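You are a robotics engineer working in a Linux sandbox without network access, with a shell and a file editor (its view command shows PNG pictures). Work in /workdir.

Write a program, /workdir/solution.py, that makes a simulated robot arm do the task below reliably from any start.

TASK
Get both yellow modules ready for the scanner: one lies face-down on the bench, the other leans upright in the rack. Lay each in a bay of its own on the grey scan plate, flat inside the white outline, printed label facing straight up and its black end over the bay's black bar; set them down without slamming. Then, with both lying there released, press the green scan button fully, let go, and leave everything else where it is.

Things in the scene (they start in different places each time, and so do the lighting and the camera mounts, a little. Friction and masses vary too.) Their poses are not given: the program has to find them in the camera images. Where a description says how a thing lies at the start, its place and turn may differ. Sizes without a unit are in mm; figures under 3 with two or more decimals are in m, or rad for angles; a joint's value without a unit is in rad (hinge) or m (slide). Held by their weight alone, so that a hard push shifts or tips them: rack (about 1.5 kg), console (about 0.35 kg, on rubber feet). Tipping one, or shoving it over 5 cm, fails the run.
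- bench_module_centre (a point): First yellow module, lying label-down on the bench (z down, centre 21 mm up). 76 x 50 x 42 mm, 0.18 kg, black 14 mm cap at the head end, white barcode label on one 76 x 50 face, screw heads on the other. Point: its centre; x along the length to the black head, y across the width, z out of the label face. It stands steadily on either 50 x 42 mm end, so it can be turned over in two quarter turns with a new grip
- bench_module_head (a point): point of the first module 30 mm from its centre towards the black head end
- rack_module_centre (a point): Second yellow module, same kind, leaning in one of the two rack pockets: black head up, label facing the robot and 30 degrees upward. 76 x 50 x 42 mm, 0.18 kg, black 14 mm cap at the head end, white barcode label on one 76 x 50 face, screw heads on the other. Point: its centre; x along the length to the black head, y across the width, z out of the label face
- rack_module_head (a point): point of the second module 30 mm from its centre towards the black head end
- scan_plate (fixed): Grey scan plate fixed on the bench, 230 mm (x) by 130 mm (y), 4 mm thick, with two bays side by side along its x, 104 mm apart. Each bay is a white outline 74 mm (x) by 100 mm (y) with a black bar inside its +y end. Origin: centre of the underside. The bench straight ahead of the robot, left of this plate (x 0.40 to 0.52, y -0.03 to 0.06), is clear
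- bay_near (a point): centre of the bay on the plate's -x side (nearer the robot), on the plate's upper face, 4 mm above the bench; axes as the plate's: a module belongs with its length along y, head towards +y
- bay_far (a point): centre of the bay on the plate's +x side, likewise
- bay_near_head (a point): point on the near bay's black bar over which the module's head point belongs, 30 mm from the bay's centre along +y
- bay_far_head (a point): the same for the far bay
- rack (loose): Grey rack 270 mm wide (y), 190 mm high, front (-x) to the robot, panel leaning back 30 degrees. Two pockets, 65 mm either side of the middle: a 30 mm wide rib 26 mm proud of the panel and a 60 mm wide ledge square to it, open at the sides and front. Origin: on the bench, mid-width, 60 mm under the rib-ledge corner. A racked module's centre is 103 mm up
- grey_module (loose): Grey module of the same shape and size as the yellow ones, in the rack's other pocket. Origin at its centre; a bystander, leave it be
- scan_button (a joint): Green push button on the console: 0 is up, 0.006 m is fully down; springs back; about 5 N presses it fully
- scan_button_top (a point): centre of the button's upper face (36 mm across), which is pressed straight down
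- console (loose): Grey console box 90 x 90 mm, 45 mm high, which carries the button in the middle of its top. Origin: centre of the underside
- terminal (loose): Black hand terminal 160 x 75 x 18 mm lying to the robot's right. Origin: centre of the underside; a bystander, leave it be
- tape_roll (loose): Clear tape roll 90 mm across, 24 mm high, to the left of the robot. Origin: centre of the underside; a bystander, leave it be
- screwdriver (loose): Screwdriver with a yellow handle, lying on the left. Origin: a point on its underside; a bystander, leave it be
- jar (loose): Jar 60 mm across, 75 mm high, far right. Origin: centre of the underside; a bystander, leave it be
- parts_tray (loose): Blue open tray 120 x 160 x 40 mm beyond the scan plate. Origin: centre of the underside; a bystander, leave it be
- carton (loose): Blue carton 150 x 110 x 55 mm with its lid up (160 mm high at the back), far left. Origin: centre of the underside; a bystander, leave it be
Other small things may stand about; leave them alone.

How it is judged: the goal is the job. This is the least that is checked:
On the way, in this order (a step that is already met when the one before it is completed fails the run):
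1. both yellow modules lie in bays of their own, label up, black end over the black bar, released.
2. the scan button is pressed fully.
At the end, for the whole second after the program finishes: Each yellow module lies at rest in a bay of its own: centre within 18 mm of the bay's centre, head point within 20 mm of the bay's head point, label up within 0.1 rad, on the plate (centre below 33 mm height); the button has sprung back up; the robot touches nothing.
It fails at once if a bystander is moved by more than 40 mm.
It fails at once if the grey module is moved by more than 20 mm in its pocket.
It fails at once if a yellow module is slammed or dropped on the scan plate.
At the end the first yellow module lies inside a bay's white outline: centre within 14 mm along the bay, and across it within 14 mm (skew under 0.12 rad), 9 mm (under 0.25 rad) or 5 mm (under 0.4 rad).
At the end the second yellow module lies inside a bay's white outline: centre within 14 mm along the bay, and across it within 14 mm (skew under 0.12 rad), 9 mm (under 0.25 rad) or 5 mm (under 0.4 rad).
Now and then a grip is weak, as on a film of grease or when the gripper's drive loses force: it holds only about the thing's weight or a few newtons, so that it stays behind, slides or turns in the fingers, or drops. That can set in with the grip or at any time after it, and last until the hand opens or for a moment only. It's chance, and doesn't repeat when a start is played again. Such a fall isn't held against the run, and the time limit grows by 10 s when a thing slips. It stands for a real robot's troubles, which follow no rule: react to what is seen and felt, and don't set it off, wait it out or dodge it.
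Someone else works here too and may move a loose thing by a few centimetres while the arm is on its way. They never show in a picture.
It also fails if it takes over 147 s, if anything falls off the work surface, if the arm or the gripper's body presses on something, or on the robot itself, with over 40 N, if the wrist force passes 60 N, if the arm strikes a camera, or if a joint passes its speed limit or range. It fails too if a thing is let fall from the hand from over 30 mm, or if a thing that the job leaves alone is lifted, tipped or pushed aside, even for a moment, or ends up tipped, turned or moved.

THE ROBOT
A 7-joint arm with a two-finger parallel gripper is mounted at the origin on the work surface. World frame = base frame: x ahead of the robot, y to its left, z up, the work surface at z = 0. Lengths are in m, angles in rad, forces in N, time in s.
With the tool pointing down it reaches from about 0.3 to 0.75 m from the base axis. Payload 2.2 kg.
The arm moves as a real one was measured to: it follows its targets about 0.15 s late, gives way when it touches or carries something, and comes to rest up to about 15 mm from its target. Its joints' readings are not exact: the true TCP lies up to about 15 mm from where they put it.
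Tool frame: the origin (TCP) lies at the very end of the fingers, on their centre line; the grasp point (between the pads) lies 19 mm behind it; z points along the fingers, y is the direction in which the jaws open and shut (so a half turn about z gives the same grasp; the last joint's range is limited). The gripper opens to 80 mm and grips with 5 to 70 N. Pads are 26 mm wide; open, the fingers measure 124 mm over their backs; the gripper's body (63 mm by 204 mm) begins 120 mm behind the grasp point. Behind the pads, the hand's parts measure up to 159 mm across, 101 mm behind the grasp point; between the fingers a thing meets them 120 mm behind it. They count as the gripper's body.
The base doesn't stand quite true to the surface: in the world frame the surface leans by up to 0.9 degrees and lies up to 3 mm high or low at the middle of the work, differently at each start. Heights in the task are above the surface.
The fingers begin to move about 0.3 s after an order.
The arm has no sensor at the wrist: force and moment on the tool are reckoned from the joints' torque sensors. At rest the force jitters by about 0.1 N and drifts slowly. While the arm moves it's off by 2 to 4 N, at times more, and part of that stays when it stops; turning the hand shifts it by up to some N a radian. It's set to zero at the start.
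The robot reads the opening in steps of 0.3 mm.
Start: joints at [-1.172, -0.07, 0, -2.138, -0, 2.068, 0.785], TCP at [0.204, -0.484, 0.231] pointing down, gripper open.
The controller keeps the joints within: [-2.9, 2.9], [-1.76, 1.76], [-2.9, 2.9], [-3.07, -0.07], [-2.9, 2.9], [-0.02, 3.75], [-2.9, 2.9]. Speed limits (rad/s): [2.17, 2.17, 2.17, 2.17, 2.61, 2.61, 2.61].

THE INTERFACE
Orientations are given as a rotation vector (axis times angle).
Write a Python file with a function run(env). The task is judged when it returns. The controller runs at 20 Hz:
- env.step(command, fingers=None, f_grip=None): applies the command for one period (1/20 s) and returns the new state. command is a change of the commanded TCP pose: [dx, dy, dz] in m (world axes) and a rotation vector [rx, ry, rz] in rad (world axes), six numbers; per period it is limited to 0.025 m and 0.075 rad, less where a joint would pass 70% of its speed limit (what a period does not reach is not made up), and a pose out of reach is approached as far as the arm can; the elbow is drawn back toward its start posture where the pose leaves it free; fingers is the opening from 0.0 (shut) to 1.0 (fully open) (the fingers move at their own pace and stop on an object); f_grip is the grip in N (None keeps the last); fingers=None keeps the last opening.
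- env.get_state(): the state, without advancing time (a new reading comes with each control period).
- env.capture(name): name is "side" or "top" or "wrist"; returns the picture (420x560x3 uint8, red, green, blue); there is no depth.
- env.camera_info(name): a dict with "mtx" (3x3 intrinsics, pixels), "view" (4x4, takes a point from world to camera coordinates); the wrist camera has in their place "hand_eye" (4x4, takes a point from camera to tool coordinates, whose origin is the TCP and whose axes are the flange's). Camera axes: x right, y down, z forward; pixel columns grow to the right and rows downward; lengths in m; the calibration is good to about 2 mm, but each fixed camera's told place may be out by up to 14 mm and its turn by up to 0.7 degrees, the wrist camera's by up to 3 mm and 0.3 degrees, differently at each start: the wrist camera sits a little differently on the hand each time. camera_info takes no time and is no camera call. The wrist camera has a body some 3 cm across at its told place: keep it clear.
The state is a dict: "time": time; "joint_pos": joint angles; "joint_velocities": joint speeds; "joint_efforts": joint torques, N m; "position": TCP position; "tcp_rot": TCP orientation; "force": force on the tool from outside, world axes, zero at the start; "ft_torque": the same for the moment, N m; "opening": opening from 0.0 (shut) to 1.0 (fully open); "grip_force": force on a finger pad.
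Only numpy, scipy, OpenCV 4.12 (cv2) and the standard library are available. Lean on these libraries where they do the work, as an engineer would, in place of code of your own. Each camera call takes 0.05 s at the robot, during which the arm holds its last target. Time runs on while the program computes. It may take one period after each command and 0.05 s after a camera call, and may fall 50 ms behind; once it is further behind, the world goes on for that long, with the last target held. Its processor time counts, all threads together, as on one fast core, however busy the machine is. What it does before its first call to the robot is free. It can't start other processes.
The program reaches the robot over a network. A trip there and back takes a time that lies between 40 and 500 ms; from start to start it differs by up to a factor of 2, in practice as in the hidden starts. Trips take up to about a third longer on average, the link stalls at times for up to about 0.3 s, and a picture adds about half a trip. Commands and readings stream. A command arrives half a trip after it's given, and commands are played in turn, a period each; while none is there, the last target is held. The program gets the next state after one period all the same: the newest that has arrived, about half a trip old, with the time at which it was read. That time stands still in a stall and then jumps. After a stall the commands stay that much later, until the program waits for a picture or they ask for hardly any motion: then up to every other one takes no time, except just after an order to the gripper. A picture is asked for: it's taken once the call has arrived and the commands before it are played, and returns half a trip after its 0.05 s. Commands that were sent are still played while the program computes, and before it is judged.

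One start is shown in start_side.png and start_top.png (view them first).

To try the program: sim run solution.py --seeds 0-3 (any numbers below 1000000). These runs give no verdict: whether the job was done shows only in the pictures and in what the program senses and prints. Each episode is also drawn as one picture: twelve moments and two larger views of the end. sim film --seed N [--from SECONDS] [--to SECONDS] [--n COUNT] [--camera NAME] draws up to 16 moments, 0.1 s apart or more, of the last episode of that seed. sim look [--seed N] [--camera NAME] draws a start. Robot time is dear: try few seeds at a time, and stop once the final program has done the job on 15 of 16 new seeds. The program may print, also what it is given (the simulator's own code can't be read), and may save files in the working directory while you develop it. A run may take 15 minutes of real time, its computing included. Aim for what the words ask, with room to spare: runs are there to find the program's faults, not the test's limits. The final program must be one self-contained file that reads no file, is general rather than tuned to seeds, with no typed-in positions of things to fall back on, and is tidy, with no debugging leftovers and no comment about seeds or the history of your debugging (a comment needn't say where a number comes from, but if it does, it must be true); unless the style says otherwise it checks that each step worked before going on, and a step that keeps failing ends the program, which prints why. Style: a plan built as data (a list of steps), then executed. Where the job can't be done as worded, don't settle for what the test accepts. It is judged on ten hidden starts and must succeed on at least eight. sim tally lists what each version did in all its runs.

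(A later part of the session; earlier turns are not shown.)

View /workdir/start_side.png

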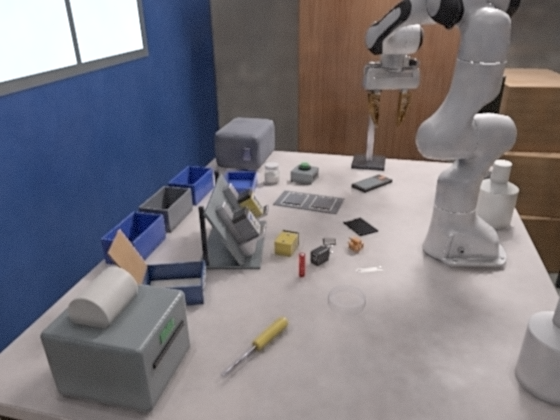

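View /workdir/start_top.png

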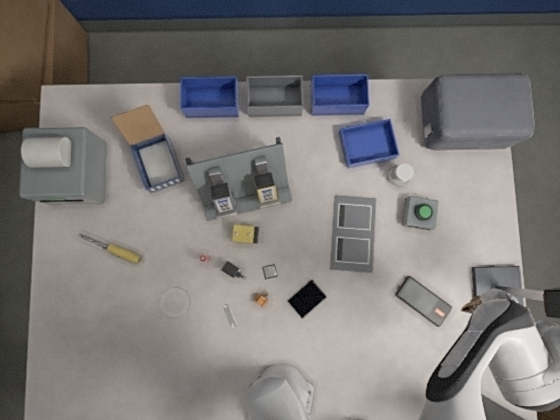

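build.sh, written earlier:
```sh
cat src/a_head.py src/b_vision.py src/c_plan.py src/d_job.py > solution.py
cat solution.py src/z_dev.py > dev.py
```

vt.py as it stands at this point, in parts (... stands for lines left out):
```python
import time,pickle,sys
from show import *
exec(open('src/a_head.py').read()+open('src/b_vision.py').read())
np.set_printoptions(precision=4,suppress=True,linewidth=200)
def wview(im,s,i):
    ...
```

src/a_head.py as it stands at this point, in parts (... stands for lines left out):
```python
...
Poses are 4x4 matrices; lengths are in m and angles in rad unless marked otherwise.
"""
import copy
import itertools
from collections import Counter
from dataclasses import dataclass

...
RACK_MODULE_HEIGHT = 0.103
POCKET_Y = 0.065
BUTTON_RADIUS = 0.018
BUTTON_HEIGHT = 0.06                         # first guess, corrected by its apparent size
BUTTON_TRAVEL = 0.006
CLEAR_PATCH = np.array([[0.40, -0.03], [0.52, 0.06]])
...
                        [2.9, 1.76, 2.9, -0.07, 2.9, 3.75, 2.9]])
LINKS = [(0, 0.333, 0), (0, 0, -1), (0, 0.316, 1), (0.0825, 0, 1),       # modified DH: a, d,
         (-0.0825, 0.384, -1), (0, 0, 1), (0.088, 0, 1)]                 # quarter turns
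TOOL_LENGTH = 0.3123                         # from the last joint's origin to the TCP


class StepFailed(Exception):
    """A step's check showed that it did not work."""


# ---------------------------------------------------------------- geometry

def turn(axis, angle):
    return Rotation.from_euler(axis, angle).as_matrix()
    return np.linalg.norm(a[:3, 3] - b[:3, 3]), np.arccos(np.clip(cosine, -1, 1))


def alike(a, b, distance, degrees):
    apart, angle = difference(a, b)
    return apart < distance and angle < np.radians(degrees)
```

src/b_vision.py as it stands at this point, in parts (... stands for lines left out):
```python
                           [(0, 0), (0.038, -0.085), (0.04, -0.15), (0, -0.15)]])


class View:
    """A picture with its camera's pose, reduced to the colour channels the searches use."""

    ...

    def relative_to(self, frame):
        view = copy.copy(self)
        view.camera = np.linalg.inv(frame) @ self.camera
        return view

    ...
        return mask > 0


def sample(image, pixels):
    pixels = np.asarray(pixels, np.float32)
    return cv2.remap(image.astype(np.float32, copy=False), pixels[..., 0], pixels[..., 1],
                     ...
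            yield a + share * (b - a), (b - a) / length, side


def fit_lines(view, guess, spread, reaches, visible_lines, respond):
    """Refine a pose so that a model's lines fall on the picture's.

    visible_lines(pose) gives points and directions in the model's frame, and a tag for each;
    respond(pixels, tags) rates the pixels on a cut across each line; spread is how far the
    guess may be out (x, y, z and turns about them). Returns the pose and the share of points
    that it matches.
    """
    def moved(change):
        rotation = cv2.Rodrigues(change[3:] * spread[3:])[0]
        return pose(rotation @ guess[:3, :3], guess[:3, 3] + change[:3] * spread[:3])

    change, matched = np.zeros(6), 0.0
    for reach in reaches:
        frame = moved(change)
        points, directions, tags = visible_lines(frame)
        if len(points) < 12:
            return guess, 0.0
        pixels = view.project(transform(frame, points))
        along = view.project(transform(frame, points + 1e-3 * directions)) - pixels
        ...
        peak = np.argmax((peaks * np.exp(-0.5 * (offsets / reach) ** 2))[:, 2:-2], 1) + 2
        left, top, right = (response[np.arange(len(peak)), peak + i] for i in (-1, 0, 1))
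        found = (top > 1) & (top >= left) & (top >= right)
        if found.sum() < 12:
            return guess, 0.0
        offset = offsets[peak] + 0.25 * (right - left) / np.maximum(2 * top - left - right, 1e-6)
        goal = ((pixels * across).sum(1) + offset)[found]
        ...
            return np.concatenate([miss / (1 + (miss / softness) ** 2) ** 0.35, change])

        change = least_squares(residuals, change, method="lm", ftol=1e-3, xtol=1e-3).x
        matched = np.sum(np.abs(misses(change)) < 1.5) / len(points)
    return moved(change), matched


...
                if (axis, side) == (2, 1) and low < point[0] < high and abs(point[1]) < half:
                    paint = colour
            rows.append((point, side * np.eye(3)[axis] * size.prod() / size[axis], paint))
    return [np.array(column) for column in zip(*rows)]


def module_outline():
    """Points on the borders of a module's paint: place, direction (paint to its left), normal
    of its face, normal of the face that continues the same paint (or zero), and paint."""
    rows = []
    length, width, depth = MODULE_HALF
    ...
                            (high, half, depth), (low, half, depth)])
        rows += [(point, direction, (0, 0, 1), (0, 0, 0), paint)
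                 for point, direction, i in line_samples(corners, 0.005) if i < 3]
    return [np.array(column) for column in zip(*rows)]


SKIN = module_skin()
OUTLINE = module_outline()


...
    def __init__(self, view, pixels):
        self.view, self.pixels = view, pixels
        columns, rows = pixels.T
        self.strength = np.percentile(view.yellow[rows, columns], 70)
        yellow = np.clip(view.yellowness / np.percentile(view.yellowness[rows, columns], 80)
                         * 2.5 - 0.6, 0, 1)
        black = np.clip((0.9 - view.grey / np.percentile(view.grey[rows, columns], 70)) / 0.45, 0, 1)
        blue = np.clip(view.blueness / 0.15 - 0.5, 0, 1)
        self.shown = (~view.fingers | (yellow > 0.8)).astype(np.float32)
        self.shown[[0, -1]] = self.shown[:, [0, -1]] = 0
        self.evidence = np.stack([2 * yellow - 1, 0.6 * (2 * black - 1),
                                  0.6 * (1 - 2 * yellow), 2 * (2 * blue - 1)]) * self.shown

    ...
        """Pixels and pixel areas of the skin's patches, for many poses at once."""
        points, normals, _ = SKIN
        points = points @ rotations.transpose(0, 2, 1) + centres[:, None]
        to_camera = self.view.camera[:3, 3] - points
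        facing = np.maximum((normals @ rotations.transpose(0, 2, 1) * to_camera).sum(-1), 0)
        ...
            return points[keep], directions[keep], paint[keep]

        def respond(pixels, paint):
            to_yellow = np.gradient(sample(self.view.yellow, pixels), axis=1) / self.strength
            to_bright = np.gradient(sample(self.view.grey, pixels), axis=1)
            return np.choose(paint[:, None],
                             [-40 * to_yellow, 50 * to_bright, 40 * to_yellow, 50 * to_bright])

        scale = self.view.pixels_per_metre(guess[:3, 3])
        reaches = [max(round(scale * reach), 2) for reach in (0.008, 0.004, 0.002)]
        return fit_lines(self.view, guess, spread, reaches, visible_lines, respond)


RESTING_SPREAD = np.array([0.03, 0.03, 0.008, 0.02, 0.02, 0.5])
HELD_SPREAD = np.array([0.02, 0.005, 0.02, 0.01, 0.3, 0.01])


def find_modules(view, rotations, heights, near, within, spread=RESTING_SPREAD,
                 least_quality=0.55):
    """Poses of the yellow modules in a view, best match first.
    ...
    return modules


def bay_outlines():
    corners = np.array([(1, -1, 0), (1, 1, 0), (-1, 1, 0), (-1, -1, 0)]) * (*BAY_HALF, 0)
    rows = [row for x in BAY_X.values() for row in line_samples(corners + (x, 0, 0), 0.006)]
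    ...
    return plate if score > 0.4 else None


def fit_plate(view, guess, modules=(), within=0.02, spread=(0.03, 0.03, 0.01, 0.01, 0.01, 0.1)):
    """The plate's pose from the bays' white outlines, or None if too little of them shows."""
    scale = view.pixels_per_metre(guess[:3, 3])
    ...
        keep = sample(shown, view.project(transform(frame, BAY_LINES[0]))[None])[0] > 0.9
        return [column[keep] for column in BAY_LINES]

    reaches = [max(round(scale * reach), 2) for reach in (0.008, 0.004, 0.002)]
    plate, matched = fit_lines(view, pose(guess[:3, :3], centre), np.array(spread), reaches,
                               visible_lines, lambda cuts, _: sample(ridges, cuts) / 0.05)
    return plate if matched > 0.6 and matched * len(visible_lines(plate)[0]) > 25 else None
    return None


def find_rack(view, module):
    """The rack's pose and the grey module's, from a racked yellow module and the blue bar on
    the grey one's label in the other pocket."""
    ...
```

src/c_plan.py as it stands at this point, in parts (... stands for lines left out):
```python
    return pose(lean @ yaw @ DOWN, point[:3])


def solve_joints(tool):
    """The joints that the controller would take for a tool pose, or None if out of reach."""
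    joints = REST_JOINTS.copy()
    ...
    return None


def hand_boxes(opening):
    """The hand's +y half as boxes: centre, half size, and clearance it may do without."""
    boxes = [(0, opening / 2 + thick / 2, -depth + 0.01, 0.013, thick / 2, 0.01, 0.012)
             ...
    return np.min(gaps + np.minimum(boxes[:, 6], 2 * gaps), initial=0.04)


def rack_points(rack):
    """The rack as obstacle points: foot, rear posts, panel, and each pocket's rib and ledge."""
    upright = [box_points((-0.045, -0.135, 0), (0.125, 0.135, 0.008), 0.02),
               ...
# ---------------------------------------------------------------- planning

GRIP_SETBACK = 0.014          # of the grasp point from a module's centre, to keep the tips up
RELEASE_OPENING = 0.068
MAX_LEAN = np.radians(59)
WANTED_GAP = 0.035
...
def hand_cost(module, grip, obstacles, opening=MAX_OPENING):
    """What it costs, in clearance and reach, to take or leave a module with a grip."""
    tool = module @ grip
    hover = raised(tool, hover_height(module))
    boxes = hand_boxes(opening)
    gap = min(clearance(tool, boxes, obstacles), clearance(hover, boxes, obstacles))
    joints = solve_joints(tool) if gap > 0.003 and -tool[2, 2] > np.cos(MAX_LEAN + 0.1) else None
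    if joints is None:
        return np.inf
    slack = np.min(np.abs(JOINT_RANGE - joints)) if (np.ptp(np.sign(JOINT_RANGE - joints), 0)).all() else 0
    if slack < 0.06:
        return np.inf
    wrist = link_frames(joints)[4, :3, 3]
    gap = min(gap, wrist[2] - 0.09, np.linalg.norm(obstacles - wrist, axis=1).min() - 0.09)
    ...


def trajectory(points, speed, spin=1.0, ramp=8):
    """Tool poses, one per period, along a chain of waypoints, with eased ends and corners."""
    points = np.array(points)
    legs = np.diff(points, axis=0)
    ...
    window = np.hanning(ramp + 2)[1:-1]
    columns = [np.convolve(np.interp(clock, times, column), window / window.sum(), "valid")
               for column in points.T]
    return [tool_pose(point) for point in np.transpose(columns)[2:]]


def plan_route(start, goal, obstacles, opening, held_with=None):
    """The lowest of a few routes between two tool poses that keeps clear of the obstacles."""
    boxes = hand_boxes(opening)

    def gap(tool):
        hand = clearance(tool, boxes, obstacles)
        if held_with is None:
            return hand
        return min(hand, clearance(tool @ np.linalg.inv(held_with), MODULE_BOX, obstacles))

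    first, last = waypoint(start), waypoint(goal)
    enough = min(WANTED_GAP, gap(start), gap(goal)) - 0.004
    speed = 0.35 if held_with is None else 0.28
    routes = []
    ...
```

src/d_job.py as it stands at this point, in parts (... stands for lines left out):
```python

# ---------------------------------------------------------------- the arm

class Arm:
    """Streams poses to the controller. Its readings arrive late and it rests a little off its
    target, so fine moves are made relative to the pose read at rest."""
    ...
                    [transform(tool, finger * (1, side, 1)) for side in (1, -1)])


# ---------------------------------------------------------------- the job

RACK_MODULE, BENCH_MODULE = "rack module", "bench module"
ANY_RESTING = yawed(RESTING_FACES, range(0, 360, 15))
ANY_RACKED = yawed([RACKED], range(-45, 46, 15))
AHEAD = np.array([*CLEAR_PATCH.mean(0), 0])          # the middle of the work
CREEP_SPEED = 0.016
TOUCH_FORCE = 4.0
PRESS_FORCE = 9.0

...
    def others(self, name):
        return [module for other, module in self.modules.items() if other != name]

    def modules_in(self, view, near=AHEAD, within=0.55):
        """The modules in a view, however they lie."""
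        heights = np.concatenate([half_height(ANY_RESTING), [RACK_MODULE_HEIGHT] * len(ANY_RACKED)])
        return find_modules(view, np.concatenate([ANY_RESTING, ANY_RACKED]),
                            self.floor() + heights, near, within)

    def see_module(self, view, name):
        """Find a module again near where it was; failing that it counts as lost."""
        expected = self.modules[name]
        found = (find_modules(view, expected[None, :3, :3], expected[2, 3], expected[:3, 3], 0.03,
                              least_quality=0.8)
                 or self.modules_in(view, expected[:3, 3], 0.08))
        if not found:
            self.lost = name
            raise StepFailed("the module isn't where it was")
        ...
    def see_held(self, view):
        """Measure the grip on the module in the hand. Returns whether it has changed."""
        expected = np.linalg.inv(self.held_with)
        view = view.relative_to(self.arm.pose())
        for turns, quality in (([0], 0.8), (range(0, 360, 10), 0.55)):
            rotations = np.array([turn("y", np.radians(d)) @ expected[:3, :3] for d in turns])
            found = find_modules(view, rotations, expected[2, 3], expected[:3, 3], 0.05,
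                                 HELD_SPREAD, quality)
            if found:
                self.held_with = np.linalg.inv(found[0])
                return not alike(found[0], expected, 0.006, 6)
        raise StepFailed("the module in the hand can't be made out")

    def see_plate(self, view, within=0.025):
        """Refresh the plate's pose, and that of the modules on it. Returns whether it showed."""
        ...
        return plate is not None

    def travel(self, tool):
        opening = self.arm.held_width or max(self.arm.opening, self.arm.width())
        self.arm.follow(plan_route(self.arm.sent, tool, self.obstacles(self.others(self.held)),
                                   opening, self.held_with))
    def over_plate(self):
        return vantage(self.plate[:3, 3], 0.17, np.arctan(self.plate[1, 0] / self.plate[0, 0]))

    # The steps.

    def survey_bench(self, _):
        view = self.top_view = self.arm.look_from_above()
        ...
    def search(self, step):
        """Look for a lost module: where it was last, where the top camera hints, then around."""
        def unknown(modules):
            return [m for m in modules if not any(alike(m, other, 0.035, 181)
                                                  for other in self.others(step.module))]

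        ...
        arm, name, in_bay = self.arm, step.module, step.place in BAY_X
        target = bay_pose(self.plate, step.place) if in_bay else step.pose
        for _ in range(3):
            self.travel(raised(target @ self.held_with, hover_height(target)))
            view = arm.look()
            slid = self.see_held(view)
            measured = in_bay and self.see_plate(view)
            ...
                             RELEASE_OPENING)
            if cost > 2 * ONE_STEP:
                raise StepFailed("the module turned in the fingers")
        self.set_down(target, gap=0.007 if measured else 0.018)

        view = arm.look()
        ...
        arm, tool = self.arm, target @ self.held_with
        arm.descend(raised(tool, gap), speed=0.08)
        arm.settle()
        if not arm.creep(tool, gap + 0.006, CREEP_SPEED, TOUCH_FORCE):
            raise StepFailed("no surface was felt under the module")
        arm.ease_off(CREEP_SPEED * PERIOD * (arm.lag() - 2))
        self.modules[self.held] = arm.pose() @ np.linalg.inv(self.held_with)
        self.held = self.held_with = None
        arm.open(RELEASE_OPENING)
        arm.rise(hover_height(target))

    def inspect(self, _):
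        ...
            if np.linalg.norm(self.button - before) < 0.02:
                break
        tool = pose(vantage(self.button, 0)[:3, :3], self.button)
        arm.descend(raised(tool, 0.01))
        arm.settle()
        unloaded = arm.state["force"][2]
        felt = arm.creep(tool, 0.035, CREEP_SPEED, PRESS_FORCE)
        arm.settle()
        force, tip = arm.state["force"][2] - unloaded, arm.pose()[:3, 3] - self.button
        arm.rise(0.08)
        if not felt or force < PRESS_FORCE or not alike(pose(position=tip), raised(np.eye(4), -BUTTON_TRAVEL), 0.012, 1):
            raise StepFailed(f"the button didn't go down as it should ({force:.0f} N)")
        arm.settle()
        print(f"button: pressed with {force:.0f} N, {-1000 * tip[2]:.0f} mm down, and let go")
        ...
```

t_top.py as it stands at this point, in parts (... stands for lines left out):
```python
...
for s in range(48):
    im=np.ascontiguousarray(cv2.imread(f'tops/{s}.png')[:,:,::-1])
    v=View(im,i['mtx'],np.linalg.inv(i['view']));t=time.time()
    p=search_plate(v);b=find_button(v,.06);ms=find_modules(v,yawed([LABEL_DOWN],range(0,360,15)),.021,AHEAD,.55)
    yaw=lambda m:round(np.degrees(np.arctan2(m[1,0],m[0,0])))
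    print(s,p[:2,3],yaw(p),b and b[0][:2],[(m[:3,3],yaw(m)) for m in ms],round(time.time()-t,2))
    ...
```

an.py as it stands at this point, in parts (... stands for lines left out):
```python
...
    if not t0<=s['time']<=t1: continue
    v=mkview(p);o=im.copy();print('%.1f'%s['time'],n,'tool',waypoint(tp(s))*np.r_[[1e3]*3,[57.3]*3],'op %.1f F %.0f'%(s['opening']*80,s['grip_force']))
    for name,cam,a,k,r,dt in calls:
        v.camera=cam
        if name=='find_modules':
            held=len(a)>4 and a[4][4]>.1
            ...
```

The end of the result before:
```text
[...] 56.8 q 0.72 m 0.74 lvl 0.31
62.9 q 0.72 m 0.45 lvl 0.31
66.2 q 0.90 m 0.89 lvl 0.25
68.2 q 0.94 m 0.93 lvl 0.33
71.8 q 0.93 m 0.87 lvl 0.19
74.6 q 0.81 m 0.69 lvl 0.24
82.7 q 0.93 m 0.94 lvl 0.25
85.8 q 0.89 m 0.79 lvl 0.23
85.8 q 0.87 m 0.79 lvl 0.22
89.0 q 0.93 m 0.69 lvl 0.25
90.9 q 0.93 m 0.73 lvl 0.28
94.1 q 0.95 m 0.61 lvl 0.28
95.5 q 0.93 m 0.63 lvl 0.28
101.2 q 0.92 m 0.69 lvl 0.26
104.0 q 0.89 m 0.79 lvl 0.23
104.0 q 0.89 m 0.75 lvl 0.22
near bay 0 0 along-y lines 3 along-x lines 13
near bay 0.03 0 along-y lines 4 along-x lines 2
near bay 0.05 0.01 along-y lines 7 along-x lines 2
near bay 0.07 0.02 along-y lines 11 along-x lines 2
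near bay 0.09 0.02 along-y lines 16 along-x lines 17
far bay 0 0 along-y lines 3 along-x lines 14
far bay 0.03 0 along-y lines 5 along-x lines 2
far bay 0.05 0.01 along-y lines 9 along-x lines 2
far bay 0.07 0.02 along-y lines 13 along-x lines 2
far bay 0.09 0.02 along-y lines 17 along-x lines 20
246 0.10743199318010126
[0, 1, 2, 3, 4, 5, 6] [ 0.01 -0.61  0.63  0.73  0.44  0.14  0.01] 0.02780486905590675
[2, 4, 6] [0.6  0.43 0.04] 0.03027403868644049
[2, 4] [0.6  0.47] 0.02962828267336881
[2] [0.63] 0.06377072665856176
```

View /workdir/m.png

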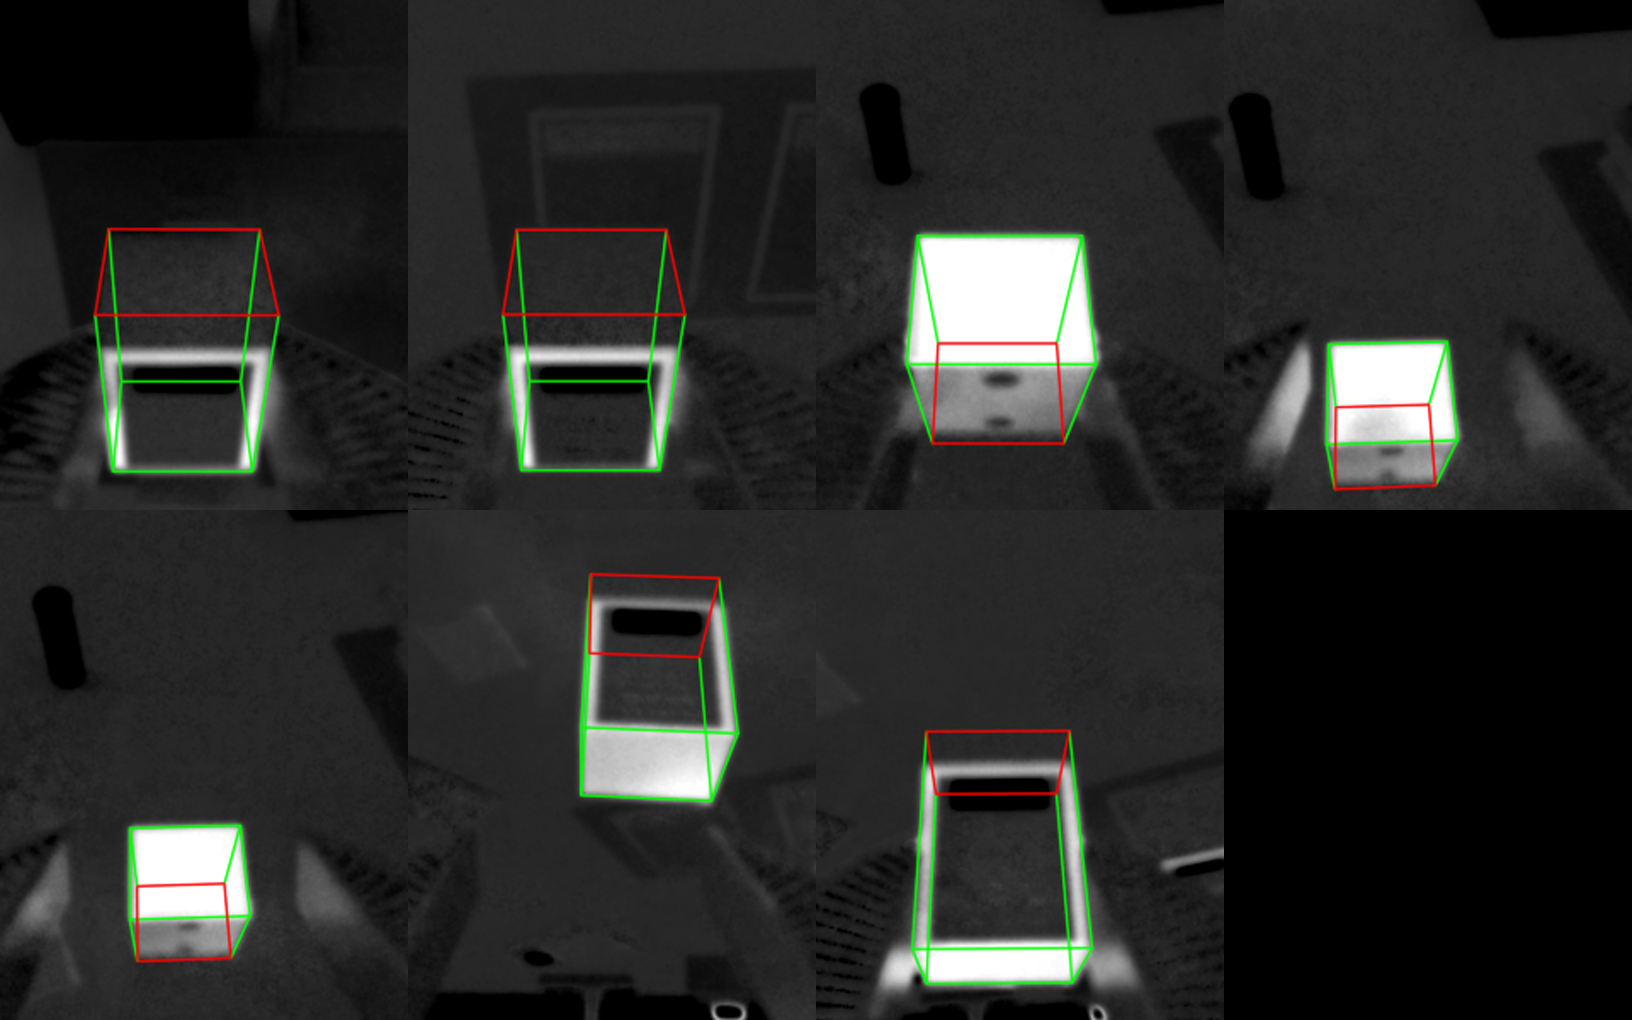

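```bash
cd /workdir; cat > vis.py <<'E'
from an import *
log,pics,marks=pickle.load(open('d/r_222949816.pkl','rb'))
p=[p for p in pics if abs(p[2]['time']-74.6)<.1][0];pl=[c for c in p[4] if c[0]=='fit_plate'][0][2][0]
for ang in (-125,-135,-145):
 g=[x for x in GRIPS if alike(np.linalg.inv(x),pose(Rotation.from_euler('yxz',[ang,0,180],degrees=True).as_matrix(),(0,0,0)),.02,3)][0]
 for bay,other in(('near bay','far bay'),('far bay','near bay')):
  r=[]
  for back,up in [(0,0),(-.015,0),(-.03,0),(-.045,0),(0,.03),(0,.06),(-.02,.03)]:
    m=shifted(bay_pose(pl,bay),-back*pl[:3,1]+(0,0,.061+up));T=m@g
    v=View(p[1],p[3]['mtx'],T@p[3]['hand_eye'],[transform(T,(FINGER_OUTLINE+(0,.024,0))*(1,sd,1)) for sd in (1,-1)])
    sh=~(v.fingers|v.mask([transform(x,box_corners(MODULE_HALF)) for x in(m,bay_pose(pl,other))],4));sh[:,:3]=sh[:,-3:]=0;sh[-3:]=0
    k=sample(sh,v.project(transform(pl,BAY_LINES[0]))[None])[0]>.9
    r.append((back,up,int((k&(BAY_LINES[2]%2==0)).sum()),int((k&(BAY_LINES[2]%2==1)).sum())))
  print(ang,bay,r)
E
python3 vis.py
```

```text
-125 near bay [(0, 0, 5, 12), (-0.015, 0, 11, 12), (-0.03, 0, 14, 0), (-0.045, 0, 12, 0), (0, 0.03, 12, 12), (0, 0.06, 18, 12), (-0.02, 0.03, 20, 0)]
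-125 far bay [(0, 0, 5, 12), (-0.015, 0, 11, 12), (-0.03, 0, 14, 0), (-0.045, 0, 12, 0), (0, 0.03, 12, 12), (0, 0.06, 18, 12), (-0.02, 0.03, 20, 0)]
-135 near bay [(0, 0, 3, 13), (-0.015, 0, 7, 12), (-0.03, 0, 13, 12), (-0.045, 0, 16, 0), (0, 0.03, 7, 12), (0, 0.06, 10, 12), (-0.02, 0.03, 14, 12)]
-135 far bay [(0, 0, 3, 14), (-0.015, 0, 7, 12), (-0.03, 0, 13, 12), (-0.045, 0, 16, 0), (0, 0.03, 7, 12), (0, 0.06, 10, 12), (-0.02, 0.03, 14, 12)]
-145 near bay [(0, 0, 3, 15), (-0.015, 0, 4, 15), (-0.03, 0, 9, 12), (-0.045, 0, 15, 15), (0, 0.03, 1, 14), (0, 0.06, 3, 12), (-0.02, 0.03, 8, 12)]
-145 far bay [(0, 0, 4, 14), (-0.015, 0, 4, 15), (-0.03, 0, 9, 12), (-0.045, 0, 15, 12), (0, 0.03, 2, 14), (0, 0.06, 3, 13), (-0.02, 0.03, 8, 12)]
```

```bash
cd /workdir; python3 - <<'E'
def sub(fn,pairs):
    s=open(fn).read()
    for a,b in pairs:
        assert s.count(a)==1,(fn,a,s.count(a))
        s=s.replace(a,b)
    open(fn,'w').write(s)
def between(fn,a,b,new):
    s=open(fn).read();i=s.index(a);j=s.index(b,i) if b else len(s)
    open(fn,'w').write(s[:i]+new+s[j:])

sub('src/a_head.py',[("""LINKS = [""","""SPEED_LIMITS = np.array([2.17, 2.17, 2.17, 2.17, 2.61, 2.61, 2.61])
LINKS = ["""),
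("""to the TCP

""","""to the TCP
FLANGE_DEPTH = 0.205                         # from the flange to the TCP
ELBOW_PULL = np.array([0, 0, 0.6, 0, 0.47, 0, 0])        # towards the rest posture, per second
# The arm gives way like springs at the flange and in the joints, held back by joint friction.
FLANGE_STIFFNESS = np.diag([750.0, 750, 750, 15, 15, 15])
JOINT_STIFFNESS = np.diag([40.0, 30, 50, 25, 35, 25, 10])
JOINT_FRICTION = np.array([0.45, 0.75, 0.45, 0.45, 0.47, 0.75, 0.26])

"""),
("BUTTON_HEIGHT = 0.06    ","BUTTON_HEIGHT = 0.065   "),
("def alike(",'''def twist(start, end):
    """The shift and the rotation vector, in world axes, from one pose to another."""
    return np.concatenate([end[:3, 3] - start[:3, 3],
                           cv2.Rodrigues(end[:3, :3] @ start[:3, :3].T)[0].ravel()])


def alike(''')])

between('src/b_vision.py','class View:','def sample(','''class Camera:
    """A camera at some pose, and the part of its picture that the fingers cover."""

    def __init__(self, mtx, frame, finger_hulls=()):
        self.mtx, self.frame = mtx, frame
        self.fingers = self.mask(finger_hulls, margin=6)

    def relative_to(self, frame):
        camera = copy.copy(self)
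        camera.frame = np.linalg.inv(frame) @ self.frame
        return camera

    def project(self, points):
        rays = (np.asarray(points) - self.frame[:3, 3]) @ self.frame[:3, :3] @ self.mtx.T
        return rays[..., :2] / np.maximum(rays[..., 2:], 1e-3)

    def cast(self, pixels, height):
        """The points at a height that the pixels show."""
        pixels = np.asarray(pixels, float)
        rays = np.concatenate([pixels, np.ones_like(pixels[..., :1])], -1)
        rays = rays @ (self.frame[:3, :3] @ np.linalg.inv(self.mtx)).T
        return self.frame[:3, 3] + rays * ((height - self.frame[2, 3]) / rays[..., 2])[..., None]

    def pixels_per_metre(self, point):
        return self.mtx[0, 0] / max((point - self.frame[:3, 3]) @ self.frame[:3, 2], 0.05)

    def mask(self, hulls, margin):
        """The pixels that the convex hulls of some point sets cover."""
        mask = np.zeros((420, 560), np.uint8)
        for points in hulls:
            hull = cv2.convexHull(self.project(points).round().astype(np.int32))
            cv2.fillConvexPoly(mask, hull, 1)
            cv2.polylines(mask, [hull], True, 1, 2 * margin)
        return mask > 0

    def open_pixels(self, modules):
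        """1 where the bench shows past the fingers and some modules, 0 elsewhere."""
        hulls = [transform(module, box_corners(MODULE_HALF)) for module in modules]
        covered = self.fingers | self.mask(hulls, margin=4)
        return np.pad(~covered[3:-3, 3:-3], 3).astype(np.float32)


class View(Camera):
    """A camera's picture, reduced to the colour channels that the searches use."""

    def __init__(self, image, *camera):
        super().__init__(*camera)
        some = image[::6, ::6].reshape(-1, 3) + 1.0
        greys = some[(some.min(1) > 0.72 * some.max(1)) & (some.max(1) > 50)]
        white = np.median(greys / greys.mean(1, keepdims=True), 0) * np.percentile(greys, 70)
        self.rgb = cv2.GaussianBlur(image / white.astype(np.float32), (0, 0), 0.7)
        red, green, blue = cv2.split(self.rgb)
        self.grey = (red + green + blue) / 3
        # Yellow is measured so that grey and the fingers' brown both come out as zero.
        brown = self.fingers & (red - green > 0.04)
        ratio = np.median((green - blue)[brown] / (red - green)[brown]) if brown.any() else 1.1
        self.yellow = (green - blue - 1.08 * ratio * np.maximum(red - green, 0)
                       - 2 * np.maximum(green - red - 0.03, 0))
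        self.yellowness = self.yellow / (0.8 * np.maximum(red, green) + 0.3)
        self.blueness = (blue - np.maximum(red, green)) / (blue + 0.1)
        self.greenness = (green - np.maximum(red, blue)) / (green + 0.1)


''')
s=open('src/b_vision.py').read().replace('view.camera','view.frame');open('src/b_vision.py','w').write(s)
sub('src/b_vision.py',[
("""Returns the pose and the share of points
    that it matches.""","""Returns the pose, the share of points
    that it matches, and their tags."""),
("    change, matched = np.zeros(6), 0.0\n","    change = np.zeros(6)\n"),
("""        if len(points) < 12:
            return guess, 0.0""","""        if len(points) < 12:
            return guess, 0.0, tags[:0]"""),
("""        if found.sum() < 12:
            return guess, 0.0""","""        if found.sum() < 12:
            return guess, 0.0, tags[:0]"""),
("""        matched = np.sum(np.abs(misses(change)) < 1.5) / len(points)
    return moved(change), matched""","""    matched = tags[found][np.abs(misses(change)) < 1.5]
    return moved(change), len(matched) / len(points), matched"""),
("""        self.strength = np.percentile(view.yellow[rows, columns], 70)
""",""),
("* 2.5 - 0.6, 0, 1)","* 3.5 - 0.6, 0, 1)"),
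("""        self.shown = (~view.fingers | (yellow > 0.8)).astype(np.float32)
        self.shown[[0, -1]] = self.shown[:, [0, -1]] = 0
""","""        self.shown = np.pad((~view.fingers | (yellow > 0.9))[1:-1, 1:-1], 1).astype(np.float32)
"""),
("""axis=1) / self.strength
            to_bright = np.gradient(sample(self.view.grey, pixels), axis=1)
            return np.choose(paint[:, None],
                             [-40 * to_yellow, 50 * to_bright, 40 * to_yellow, 50 * to_bright])""","""axis=1) / 0.003
            to_bright = np.gradient(sample(self.view.grey, pixels), axis=1) / 0.01
            return np.choose(paint[:, None], [-to_yellow, to_bright, to_yellow, to_bright])"""),
("""        reaches = [max(round(scale * reach), 2) for reach in (0.008, 0.004, 0.002)]
        return fit_lines(self.view, guess, spread, reaches, visible_lines, respond)
""","""        return fit_lines(self.view, guess, spread, visible_lines, respond)[:2]
"""),
("""        scale = self.view.pixels_per_metre(guess[:3, 3])
        return fit""","        return fit"),
("def fit_lines(view, guess, spread, reaches, visible_lines","def fit_lines(view, guess, spread, visible_lines"),
("    for reach in reaches:\n","    for metres in (0.009, 0.005, 0.002):\n        reach = 1 + max(round(metres * view.pixels_per_metre(guess[:3, 3])), 1)\n"),
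("0.006)]\n    return [np.array(column) for column in zip(*rows)]\n\n\nBAY_LINES = bay_outlines()\n",'''0.004)]
    points, directions, sides = (np.array(column) for column in zip(*rows))
    return points, directions, sides % 2


BAY_LINES = bay_outlines()


def open_bay_lines(camera, open_pixels, plate):
    """The points of the bays' outlines that show, their directions, and 1 for those along x."""
    keep = sample(open_pixels, camera.project(transform(plate, BAY_LINES[0]))[None])[0] > 0.9
    return [column[keep] for column in BAY_LINES]
'''),
])
between('src/b_vision.py','def find_modules','def bay_outlines','''def find_modules(view, rotations, heights, near, within, spread=RESTING_SPREAD, expected=None):
    """Poses of the yellow modules in a view, best match first.

    A module is taken to be turned like one of the rotations, with its centre at the height that
    goes with it and within some distance of the point near. A module turned like the expected
    pose is favoured over one that fits about as well.
    """
    heights = np.broadcast_to(heights, len(rotations))
    mask = ((view.yellowness > 0.05) & ~view.fingers).astype(np.uint8)
    mask = cv2.morphologyEx(cv2.medianBlur(mask, 3), cv2.MORPH_CLOSE, np.ones((5, 5)))
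    found = []
    for pixels in blobs(mask, least_area=60):
        faint = np.percentile(view.yellowness[pixels[:, 1], pixels[:, 0]], 80) < 0.08
        if faint or np.linalg.norm(view.cast(pixels.mean(0), near[2]) - near) > within + 0.05:
            continue
        patch, fits = YellowPatch(view, pixels), []
        tried = [] if expected is None else patch.guesses(expected[None, :3, :3], expected[2, 3:])
        for guess in patch.guesses(rotations, heights):
            if len(tried) < 4 and not any(alike(guess, other, 0.02, 20) for other in tried):
                tried.append(guess)
        for guess in tried:
            frame, matched = patch.refine(guess, spread)
            score, quality = patch.rate(frame)
            favoured = expected is not None and guess is tried[0]
            if matched > 0.45 and quality > 0.55 and np.linalg.norm(frame[:3, 3] - near) < within:
                fits.append((score * (1.08 if favoured else 1), quality, frame))
        found += sorted(fits, key=lambda fit: fit[0])[-1:]
    modules = []
    for _, _, frame in sorted(found, key=lambda fit: -fit[1]):
        if not any(alike(frame, other, 0.035) for other in modules):
            modules.append(frame)
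    return modules


''')
between('src/b_vision.py','def fit_plate','def find_rack','''def fit_plate(view, guess, modules, within):
    """The plate's pose from the bays' white outlines, or None if too little of them shows."""
    scale = view.pixels_per_metre(guess[:3, 3])
    shown = view.open_pixels(modules)
    width = 2 * round(0.004 * scale) + 3
    ridges = cv2.morphologyEx(np.log(view.grey + 0.05), cv2.MORPH_TOPHAT, np.ones((width, width)))
    ridges = cv2.GaussianBlur(ridges, (0, 0), max(0.001 * scale, 0.5)) * shown
    pixels = view.project(transform(guess, BAY_LINES[0]))
    shifts = grid(*[np.arange(-within * scale, within * scale, 1.5)] * 2)
    scores = sample(np.minimum(cv2.GaussianBlur(ridges, (0, 0), 2), 0.2),
                    pixels + shifts[:, None]).sum(1)
    centre = view.cast(view.project(guess[:3, 3]) + shifts[np.argmax(scores)], guess[2, 3])
    plate, share, matched = fit_lines(view, pose(guess[:3, :3], centre), PLATE_SPREAD,
                                      lambda frame: open_bay_lines(view, shown, frame),
                                      lambda cuts, _: sample(ridges, cuts) / 0.07)
    return plate if share > 0.6 and np.bincount(matched, minlength=2).min() >= 6 else None


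def find_button(view, height):
    """The centre of the green button's upper face: where it would be at a height, and where
    its apparent size puts it. None if it isn't in the view."""
    for pixels in blobs(view.greenness > 0.07, least_area=40):
        green = (view.greenness * view.rgb[..., 1])[pixels[:, 1], pixels[:, 0]]
        face = view.cast(pixels[green > 0.5 * np.percentile(green, 70)], height)
        radii = 2 * np.sqrt(np.linalg.eigvalsh(np.cov(face[:, :2].T)))
        if 0.7 < BUTTON_RADIUS / radii[0] < 1.4 and radii[1] < 1.4 * radii[0]:
            centre, camera = face.mean(0), view.frame[:3, 3]
            return centre, camera + (centre - camera) * BUTTON_RADIUS / radii[0]
    return None


''')
sub('src/b_vision.py',[("HELD_SPREAD =","PLATE_SPREAD = np.array([0.03, 0.03, 0.008, 0.01, 0.01, 0.05])\nHELD_SPREAD =")])
sub('src/a_head.py',[("def alike(a, b, distance, degrees):","def alike(a, b, distance, degrees=np.inf):")])

between('src/c_plan.py','def solve_joints','def hand_boxes','''def jacobian(frames, behind=0.0):
    """For the point that lies some way behind the TCP."""
    axes, point = frames[:7, :3, 2], frames[7, :3, 3] - behind * frames[7, :3, 2]
    return np.vstack([np.cross(axes, point - frames[:7, :3, 3]).T, axes.T])


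def joint_change(joints, motion, seconds):
    """How the controller turns a small tool motion into joint motion."""
    matrix = jacobian(link_frames(joints))
    pull = seconds * ELBOW_PULL * (REST_JOINTS - joints)
    return pull + matrix.T @ np.linalg.solve(matrix @ matrix.T + 1e-4 * np.eye(6),
                                             motion - matrix @ pull)


def friction_shortfall(joints, directions):
    """How far the tool stays behind its target when the joints last turned in some directions."""
    frames = link_frames(joints)
    at_flange = jacobian(frames, FLANGE_DEPTH)
    stiffness = at_flange.T @ FLANGE_STIFFNESS @ at_flange + JOINT_STIFFNESS
    return jacobian(frames) @ np.linalg.solve(stiffness, JOINT_FRICTION * directions)


def solve_joints(tool):
    """The joints that the controller would take for a tool pose, or None if out of reach."""
    joints = REST_JOINTS.copy()
    joints[0] = np.arctan2(tool[1, 3], tool[0, 3])
    joints[6] += joints[0] - waypoint(tool)[5]
    for _ in range(20):
        error = twist(link_frames(joints)[7], tool)
        if np.linalg.norm(error) < 0.003:
            return joints
        change = joint_change(joints, error, 0.5)
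        joints = joints + change / max(np.abs(change).max() / 0.5, 1)
    return None


''')
sub('src/c_plan.py',[
("    slack = np.min(np.abs(JOINT_RANGE - joints)) if (np.ptp(np.sign(JOINT_RANGE - joints), 0)).all() else 0\n","    slack = np.min([joints - JOINT_RANGE[0], JOINT_RANGE[1] - joints])\n"),
("RELEASE_OPENING = 0.068","RELEASE_OPENING = 0.072      # in a bay, where the other module may lie alongside"),
("def rack_points",'''def hand_gap(tool, obstacles, opening, held_with=None):
    """The clearance of the hand, and of the module that it holds."""
    gap = clearance(tool, hand_boxes(opening), obstacles)
    if held_with is None:
        return gap
    return min(gap, clearance(tool @ np.linalg.inv(held_with), MODULE_BOX, obstacles))


def rack_points'''),
("def hand_boxes","@functools.cache\ndef hand_boxes"),
("""    hover = raised(tool, hover_height(module))
    boxes = hand_boxes(opening)
    gap = min(clearance(tool, boxes, obstacles), clearance(hover, boxes, obstacles))
""","""    gap = min(hand_gap(raised(tool, up), obstacles, opening) for up in (0, hover_height(module)))
"""),
('"""Tool poses, one per period,','"""Waypoints, one per period,'),
("    return [tool_pose(point) for point in np.transpose(columns)[2:]]","    return np.transpose(columns)[1:]"),
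("""    boxes = hand_boxes(opening)

    def gap(tool):
        hand = clearance(tool, boxes, obstacles)
        if held_with is None:
            return hand
        return min(hand, clearance(tool @ np.linalg.inv(held_with), MODULE_BOX, obstacles))
""","""    def gap(point):
        return hand_gap(tool_pose(point), obstacles, opening, held_with)
"""),
("gap(start), gap(goal)","gap(first), gap(last)"),
])
sub('src/a_head.py',[("import itertools\n","import functools\nimport itertools\n")])

between('src/d_job.py','class Arm:','# ---------------------------------------------------------------- the job','''class Arm:
    """Streams poses to the controller, with an allowance for joint friction. The readings
    arrive late and the arm rests a little off its target, so fine moves start from rest."""

    def __init__(self, env):
        self.env = env
        self.state = env.get_state()
        self.sent = self.pose()                          # the target, less the allowance
        self.joints = np.array(self.state["joint_pos"])  # predicted for that target
        self.directions = np.zeros(7)                    # in which they last turned
        self.allowance = np.zeros(6)
        self.opening = MAX_OPENING
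        self.held_width = None
        self.trips = []                                  # network round trips, s

    def pose(self):
        return pose(Rotation.from_rotvec(self.state["tcp_rot"]).as_matrix(), self.state["position"])

    def width(self):
        return self.state["opening"] * MAX_OPENING

    def velocity(self):
        return jacobian(link_frames(self.state["joint_pos"]))[:3] @ self.state["joint_velocities"]

    def lag(self):
        """Periods from giving a command to reading its effect."""
        return round((np.median(self.trips) + 0.2) / PERIOD)

    def send(self, tool):
        motion = twist(self.sent, tool)
        change = joint_change(self.joints, motion, PERIOD)
        self.joints += change
        self.directions = np.clip(self.directions + np.clip(change / 0.001, -0.5, 0.5), -1, 1)
        allowance = friction_shortfall(self.joints, self.directions)
        self.state = self.env.step(motion + allowance - self.allowance,
                                   fingers=self.opening / MAX_OPENING, f_grip=GRIP_FORCE)
        self.sent, self.allowance = tool, allowance
        if self.held_width and self.width() < self.held_width - 0.01:
            self.held_width = None
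            raise StepFailed("the module slipped out of the fingers")

    def wait(self, periods):
        for _ in range(periods):
            self.send(self.sent)

    def wait_until(self, condition, seconds):
        for _ in range(round(seconds / PERIOD)):
            if condition():
                return True
            self.wait(1)
        return False

    def settle(self):
        self.wait(self.lag())
        self.wait_until(lambda: np.linalg.norm(self.velocity()) < 0.008, 1.0)

    def follow(self, route, force_limit=25.0):
        """Run along a route, slower where a joint would near its speed limit. On meeting
        something, back off the way the arm came."""
        def at(index):
            return tool_pose([np.interp(index, range(len(route)), column) for column in route.T])

        unloaded = np.array(self.state["force"])
        trail, index = [self.sent], 0.0
        while index < len(route) - 1:
            change = joint_change(self.joints, twist(self.sent, at(index + 1)), PERIOD)
            index += 1 / np.clip(np.max(abs(change) / (0.5 * SPEED_LIMITS * PERIOD)), 1, 5)
            trail.append(at(index))
            self.send(trail[-1])
            unloaded += 0.02 * (self.state["force"] - unloaded)
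            if np.linalg.norm(self.state["force"] - unloaded) > force_limit:
                for tool in trail[::-1][1:self.lag() + 5]:
                    self.send(tool)
                raise StepFailed("the hand met something")

    def corrected(self, tool):
        """The waypoint to send so that the arm, now at rest, ends up at a pose."""
        return waypoint(tool) + waypoint(self.sent) - waypoint(self.pose())

    def descend(self, tool, speed=0.1):
        """From rest, line up over a pose and go straight down to it."""
        first, last = waypoint(self.sent), self.corrected(tool)
        lined_up = last.copy()
        lined_up[2] = first[2] - min(0.015, (first[2] - last[2]) / 2)
        self.follow(trajectory([first, lined_up, last], speed, ramp=6), force_limit=14)

    def rise(self, height):
        self.follow(trajectory([waypoint(self.sent), waypoint(raised(self.sent, height))], 0.1))

    def creep(self, tool, depth, force):
        """From rest, line up over a pose and creep down, to at most some depth below it, until
        something stops the tool and pushes back with a force. Returns whether anything did."""
        first, last = waypoint(self.sent), self.corrected(raised(tool, -depth))
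        unloaded, stride, felt = self.state["force"][2], CREEP_SPEED * PERIOD, 0
        for period in range(1, round((first[2] - last[2]) / stride) + 2 * self.lag()):
            point = first + (last - first) * min(period / 5, 1)
            point[2] = max(first[2] - period * stride, last[2])
            self.send(tool_pose(point))
            push = self.state["force"][2] - unloaded
            stopped = period > self.lag() and self.velocity()[2] > -0.4 * CREEP_SPEED
            felt = felt + 1 if push > (force if stopped else force + 6) else 0
            if felt == 2:
                return True
        return False

    def ease_off(self):
        """Take back most of what was sent while a touch was on its way to being felt."""
        for _ in range(3):
            self.send(raised(self.sent, CREEP_SPEED * PERIOD * (self.lag() - 4) / 3))

    def grip(self, width):
        self.opening = 0.0
        closed = self.wait_until(lambda: self.state["grip_force"] > 0.7 * GRIP_FORCE
                                 or self.width() < width - 0.01, 2.2)
        if not closed or abs(self.width() - width) > 0.006:
            raise StepFailed(f"the grip is wrong: {1000 * self.width():.0f} mm wide, "
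                             f"{self.state['grip_force']:.0f} N")
        self.held_width = width

    def open(self, opening):
        self.opening, self.held_width = opening, None
        if not self.wait_until(lambda: self.width() > opening - 0.01, 3.0):
            raise StepFailed("the fingers don't open")

    def picture(self, name):
        before = self.env.get_state()["time"]
        image = self.env.capture(name)
        self.state = self.env.get_state()
        self.trips.append(np.clip((self.state["time"] - before - PERIOD) / 1.5, 0.05, 0.7))
        return image

    def look_from_above(self):
        info = self.env.camera_info("top")
        return View(self.picture("top"), info["mtx"], np.linalg.inv(info["view"]))

    def wrist_camera(self, tool):
        """The arguments for a Camera, were the tool at a pose."""
        info = self.env.camera_info("wrist")
        finger = FINGER_OUTLINE + (0, self.width() / 2, 0)
        return (info["mtx"], tool @ info["hand_eye"],
                [transform(tool, finger * (1, side, 1)) for side in (1, -1)])

    def look(self):
        """The wrist camera's view, once the arm has come to rest."""
        self.wait(7)
        image = self.picture("wrist")
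        self.joints = np.array(self.state["joint_pos"])
        if not alike(self.pose(), self.sent, 0.015, 4):      # the controller cut a move short
            self.sent = self.pose()
        return View(image, *self.wrist_camera(self.pose()))


''')
sub('src/d_job.py',[
("CREEP_SPEED = 0.016\n",""),
("class Arm:","CREEP_SPEED = 0.02\n\n\nclass Arm:"),
("""    def modules_in(self, view, near=AHEAD, within=0.55):""","""    def modules_in(self, view, near=AHEAD, within=0.55, expected=None):"""),
("self.floor() + heights, near, within)","self.floor() + heights, near, within, expected=expected)"),
("""        found = (find_modules(view, expected[None, :3, :3], expected[2, 3], expected[:3, 3], 0.03,
                              least_quality=0.8)
                 or self.modules_in(view, expected[:3, 3], 0.08))
""","""        found = self.modules_in(view, expected[:3, 3], 0.07, expected)
"""),
("""        view = view.relative_to(self.arm.pose())
        for turns, quality in (([0], 0.8), (range(0, 360, 10), 0.55)):
            rotations = np.array([turn("y", np.radians(d)) @ expected[:3, :3] for d in turns])
            found = find_modules(view, rotations, expected[2, 3], expected[:3, 3], 0.05,
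                                 HELD_SPREAD, quality)
            if found:
                self.held_with = np.linalg.inv(found[0])
                return not alike(found[0], expected, 0.006, 6)
        raise StepFailed("the module in the hand can't be made out")
""","""        rotations = turn("y", np.radians(np.arange(0, 360, 10))) @ expected[:3, :3]
        found = find_modules(view.relative_to(self.arm.pose()), rotations, expected[2, 3],
                             expected[:3, 3], 0.05, HELD_SPREAD, expected)
        if not found:
            raise StepFailed("the module in the hand can't be made out")
        self.held_with = np.linalg.inv(found[0])
        return not alike(found[0], expected, 0.006, 6)
"""),
("alike(m, other, 0.035, 181)","alike(m, other, 0.035)"),
("opening = self.arm.held_width or max(self.arm.opening, self.arm.width())","opening = self.arm.held_width or MAX_OPENING"),
("    # The steps.\n",'''    def over_bay(self, target):
        """A tool pose over a bay from which its outline shows past the module in the hand."""
        hover = raised(target @ self.held_with, hover_height(target))
        others = self.others(self.held)
        obstacles = self.obstacles(others)

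        def merit(tool):
            camera = Camera(*self.arm.wrist_camera(tool))
            shown = camera.open_pixels(others + [tool @ np.linalg.inv(self.held_with)])
            lines = np.bincount(open_bay_lines(camera, shown, self.plate)[2], minlength=2)
            gap = hand_gap(tool, obstacles, self.arm.held_width, self.held_with)
            return min(gap, 0.025), min(*lines, 17)

        return max((shifted(hover, along * target[:3, 0])
                    for along in (0, 0.015, -0.015, 0.03, -0.03, 0.045)), key=merit)

    # The steps.
'''),
("            self.travel(raised(target @ self.held_with, hover_height(target)))\n","            self.travel(self.over_bay(target) if in_bay else\n                        raised(target @ self.held_with, hover_height(target)))\n"),
("gap=0.007 if measured else 0.018)","gap=0.008 if measured else 0.018)"),
("arm.creep(tool, gap + 0.006, CREEP_SPEED, TOUCH_FORCE)","arm.creep(tool, gap + 0.012, TOUCH_FORCE)"),
("arm.ease_off(CREEP_SPEED * PERIOD * (arm.lag() - 2))","arm.ease_off()"),
("        arm.open(RELEASE_OPENING)\n","        arm.open(RELEASE_OPENING if bay_of(target, self.plate) else MAX_OPENING)\n"),
("arm.descend(raised(tool, 0.01))","arm.descend(raised(tool, 0.016))"),
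("arm.creep(tool, 0.035, CREEP_SPEED, PRESS_FORCE)","arm.creep(tool, 0.035, PRESS_FORCE)"),
("        if not felt or force < PRESS_FORCE or not alike(pose(position=tip), raised(np.eye(4), -BUTTON_TRAVEL), 0.012, 1):\n","        on_button = np.linalg.norm(tip[:2]) < 0.01 and abs(tip[2] + BUTTON_TRAVEL) < 0.014\n        if not (felt and on_button and force > PRESS_FORCE):\n"),
])
E
sed -i 's/a\[0\].camera/a[0].frame/' src/z_dev.py; sed -i 's/v.camera=cam/v.frame=cam/; s/(.exp .+fmt(pose(a\[0\]\[0\],a\[2\]))) if len(a\[0\])==1 else ..)/("exp "+fmt(e)) if (e:=k.get("expected",a[5] if len(a)>5 else None)) is not None else "")/' an.py; sh build.sh
cat > replay.py <<'E'
from an import *
import time
for fn in sys.argv[1:]:
  log,pics,marks=pickle.load(open(fn,'rb'));print(fn)
  for p in pics:
    v=mkview(p)
    for name,cam,a,k,r,dt in p[4]:
        v.frame=cam
        if name=='find_modules' and len(a)==6 and not isinstance(a[5],np.ndarray): a=a[:5]
        k={x:y for x,y in k.items() if x=='expected'}
        t=time.time();n=globals()[name](v,*a,**k);t=time.time()-t
        if name=='find_modules':
            if len(n)!=len(r) or any(not alike(x,y,.003,3) for x,y in zip(n,r)): print(' %.1f'%p[2]['time'],len(a[0]),[fmt(x) for x in r],'->',[fmt(x) for x in n])
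        if name=='fit_plate':
            if (n is None)!=(r is None) or (n is not None and not alike(n,r,.002,1)): print(' %.1f plate'%p[2]['time'],r is not None and fmt(r),'->',n is not None and fmt(n))
        if name=='find_button' and p[0]=='wrist': print(' btn',r[1]*1e3,n[1]*1e3)
E
python3 replay.py d/r_222949816.pkl;  python3 t_top.py | awk '{print $1,$(NF-1)}' | tr '\n' ' '; python3 t_plan.py 0 1 3 13
```

```text
d/r_222949816.pkl
 16.4 1 [] -> ['[-0.9 -1.4 -3.7] [154.3  -0.1 180. ]']
 48.5 1 [] -> ['[ 1.2 -1.4 -5.5] [-44.8   0.2 179.8]']
 56.8 1 [] -> ['[421.8  24.9  35.9] [91.9  1.  77.8]']
 56.8 151 [] -> ['[421.7  24.8  36.3] [91.7  1.  77.9]']
 60.1 151 ['[430.4  21.8  42.6] [  90.     0.  -103.6]', '[ 540.5 -158.4   37.4] [  0.2  -0.9 103.5]'] -> ['[ 539.7 -158.1   40.2] [  1.2  -0.6 103.4]', '[436.   18.6   1.5] [-179.9   -0.1  165.8]']
 62.9 1 [] -> ['[422.6  24.9  36.6] [  88.6   -0.7 -102.2]']
 82.7 plate False -> [ 479.2 -170.7    3.1] [-0.5 -1.1 13.5]
 btn [ 463.7 -537.2   67.6] [ 463.8 -537.2   66.2]
0 -79)] 1 -72)] 2 -90)] 3 -109)] 4 -55)] 5 -88)] 6 -89)] 7 -100)] 8 -88)] 9 -81)] 10 -109)] 11 -88)] 12 -71)] 13 -109)] 14 -61)] 15 -99)] 16 -114)] 17 -109)] 18 -63)] 19 -112)] 20 -70)] 21 -94)] 22 -101)] 23 -140)] 24 -86)] 25 -105)] 26 -84)] 27 -88)] 28 -124)] 29 -56)] 30 -128)] 31 -40)] 32 -100)] 33 -64)] 34 -116)] 35 -91)] 36 -69)] 37 -96)] 38 -61)] 39 -72)] 40 -96)] 41 -109)] 42 113)] 43 -99)] 44 -100)] 45 -76)] 46 -115)] 47 -82)] 0 1.3s 1168 i L35/168 y-12 g38 | un L24/81 y81 g40 | i L54/101 y100 g21 | ut0.42 L34/-60 y119 g31 | i L45/119 y120 g40 | uf L44/-98 y82 g27
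1 0.1s 1345 i L35/-180 y0 g38 | un L24/105 y106 g40 | i L44/108 y107 g40 | ut0.42 L45/-105 y75 g40 | i L45/75 y75 g34 | uf L44/-74 y105 g27
3 1.9s 1044 i L35/162 y-18 g38 | uf L24/86 y86 g40 | i L35/-109 y70 g22 | ut0.42 L54/119 y119 g28 | i L34/-60 y119 g29 | un L54/86 y86 g26
13 0.3s 1031 i L55/170 y170 g37 | uf L5/97 y-82 g40 | i L35/70 y70 g40 | ut0.42 L55/-60 y120 g35 | i L45/119 y120 g40 | un L44/-82 y98 g27
```

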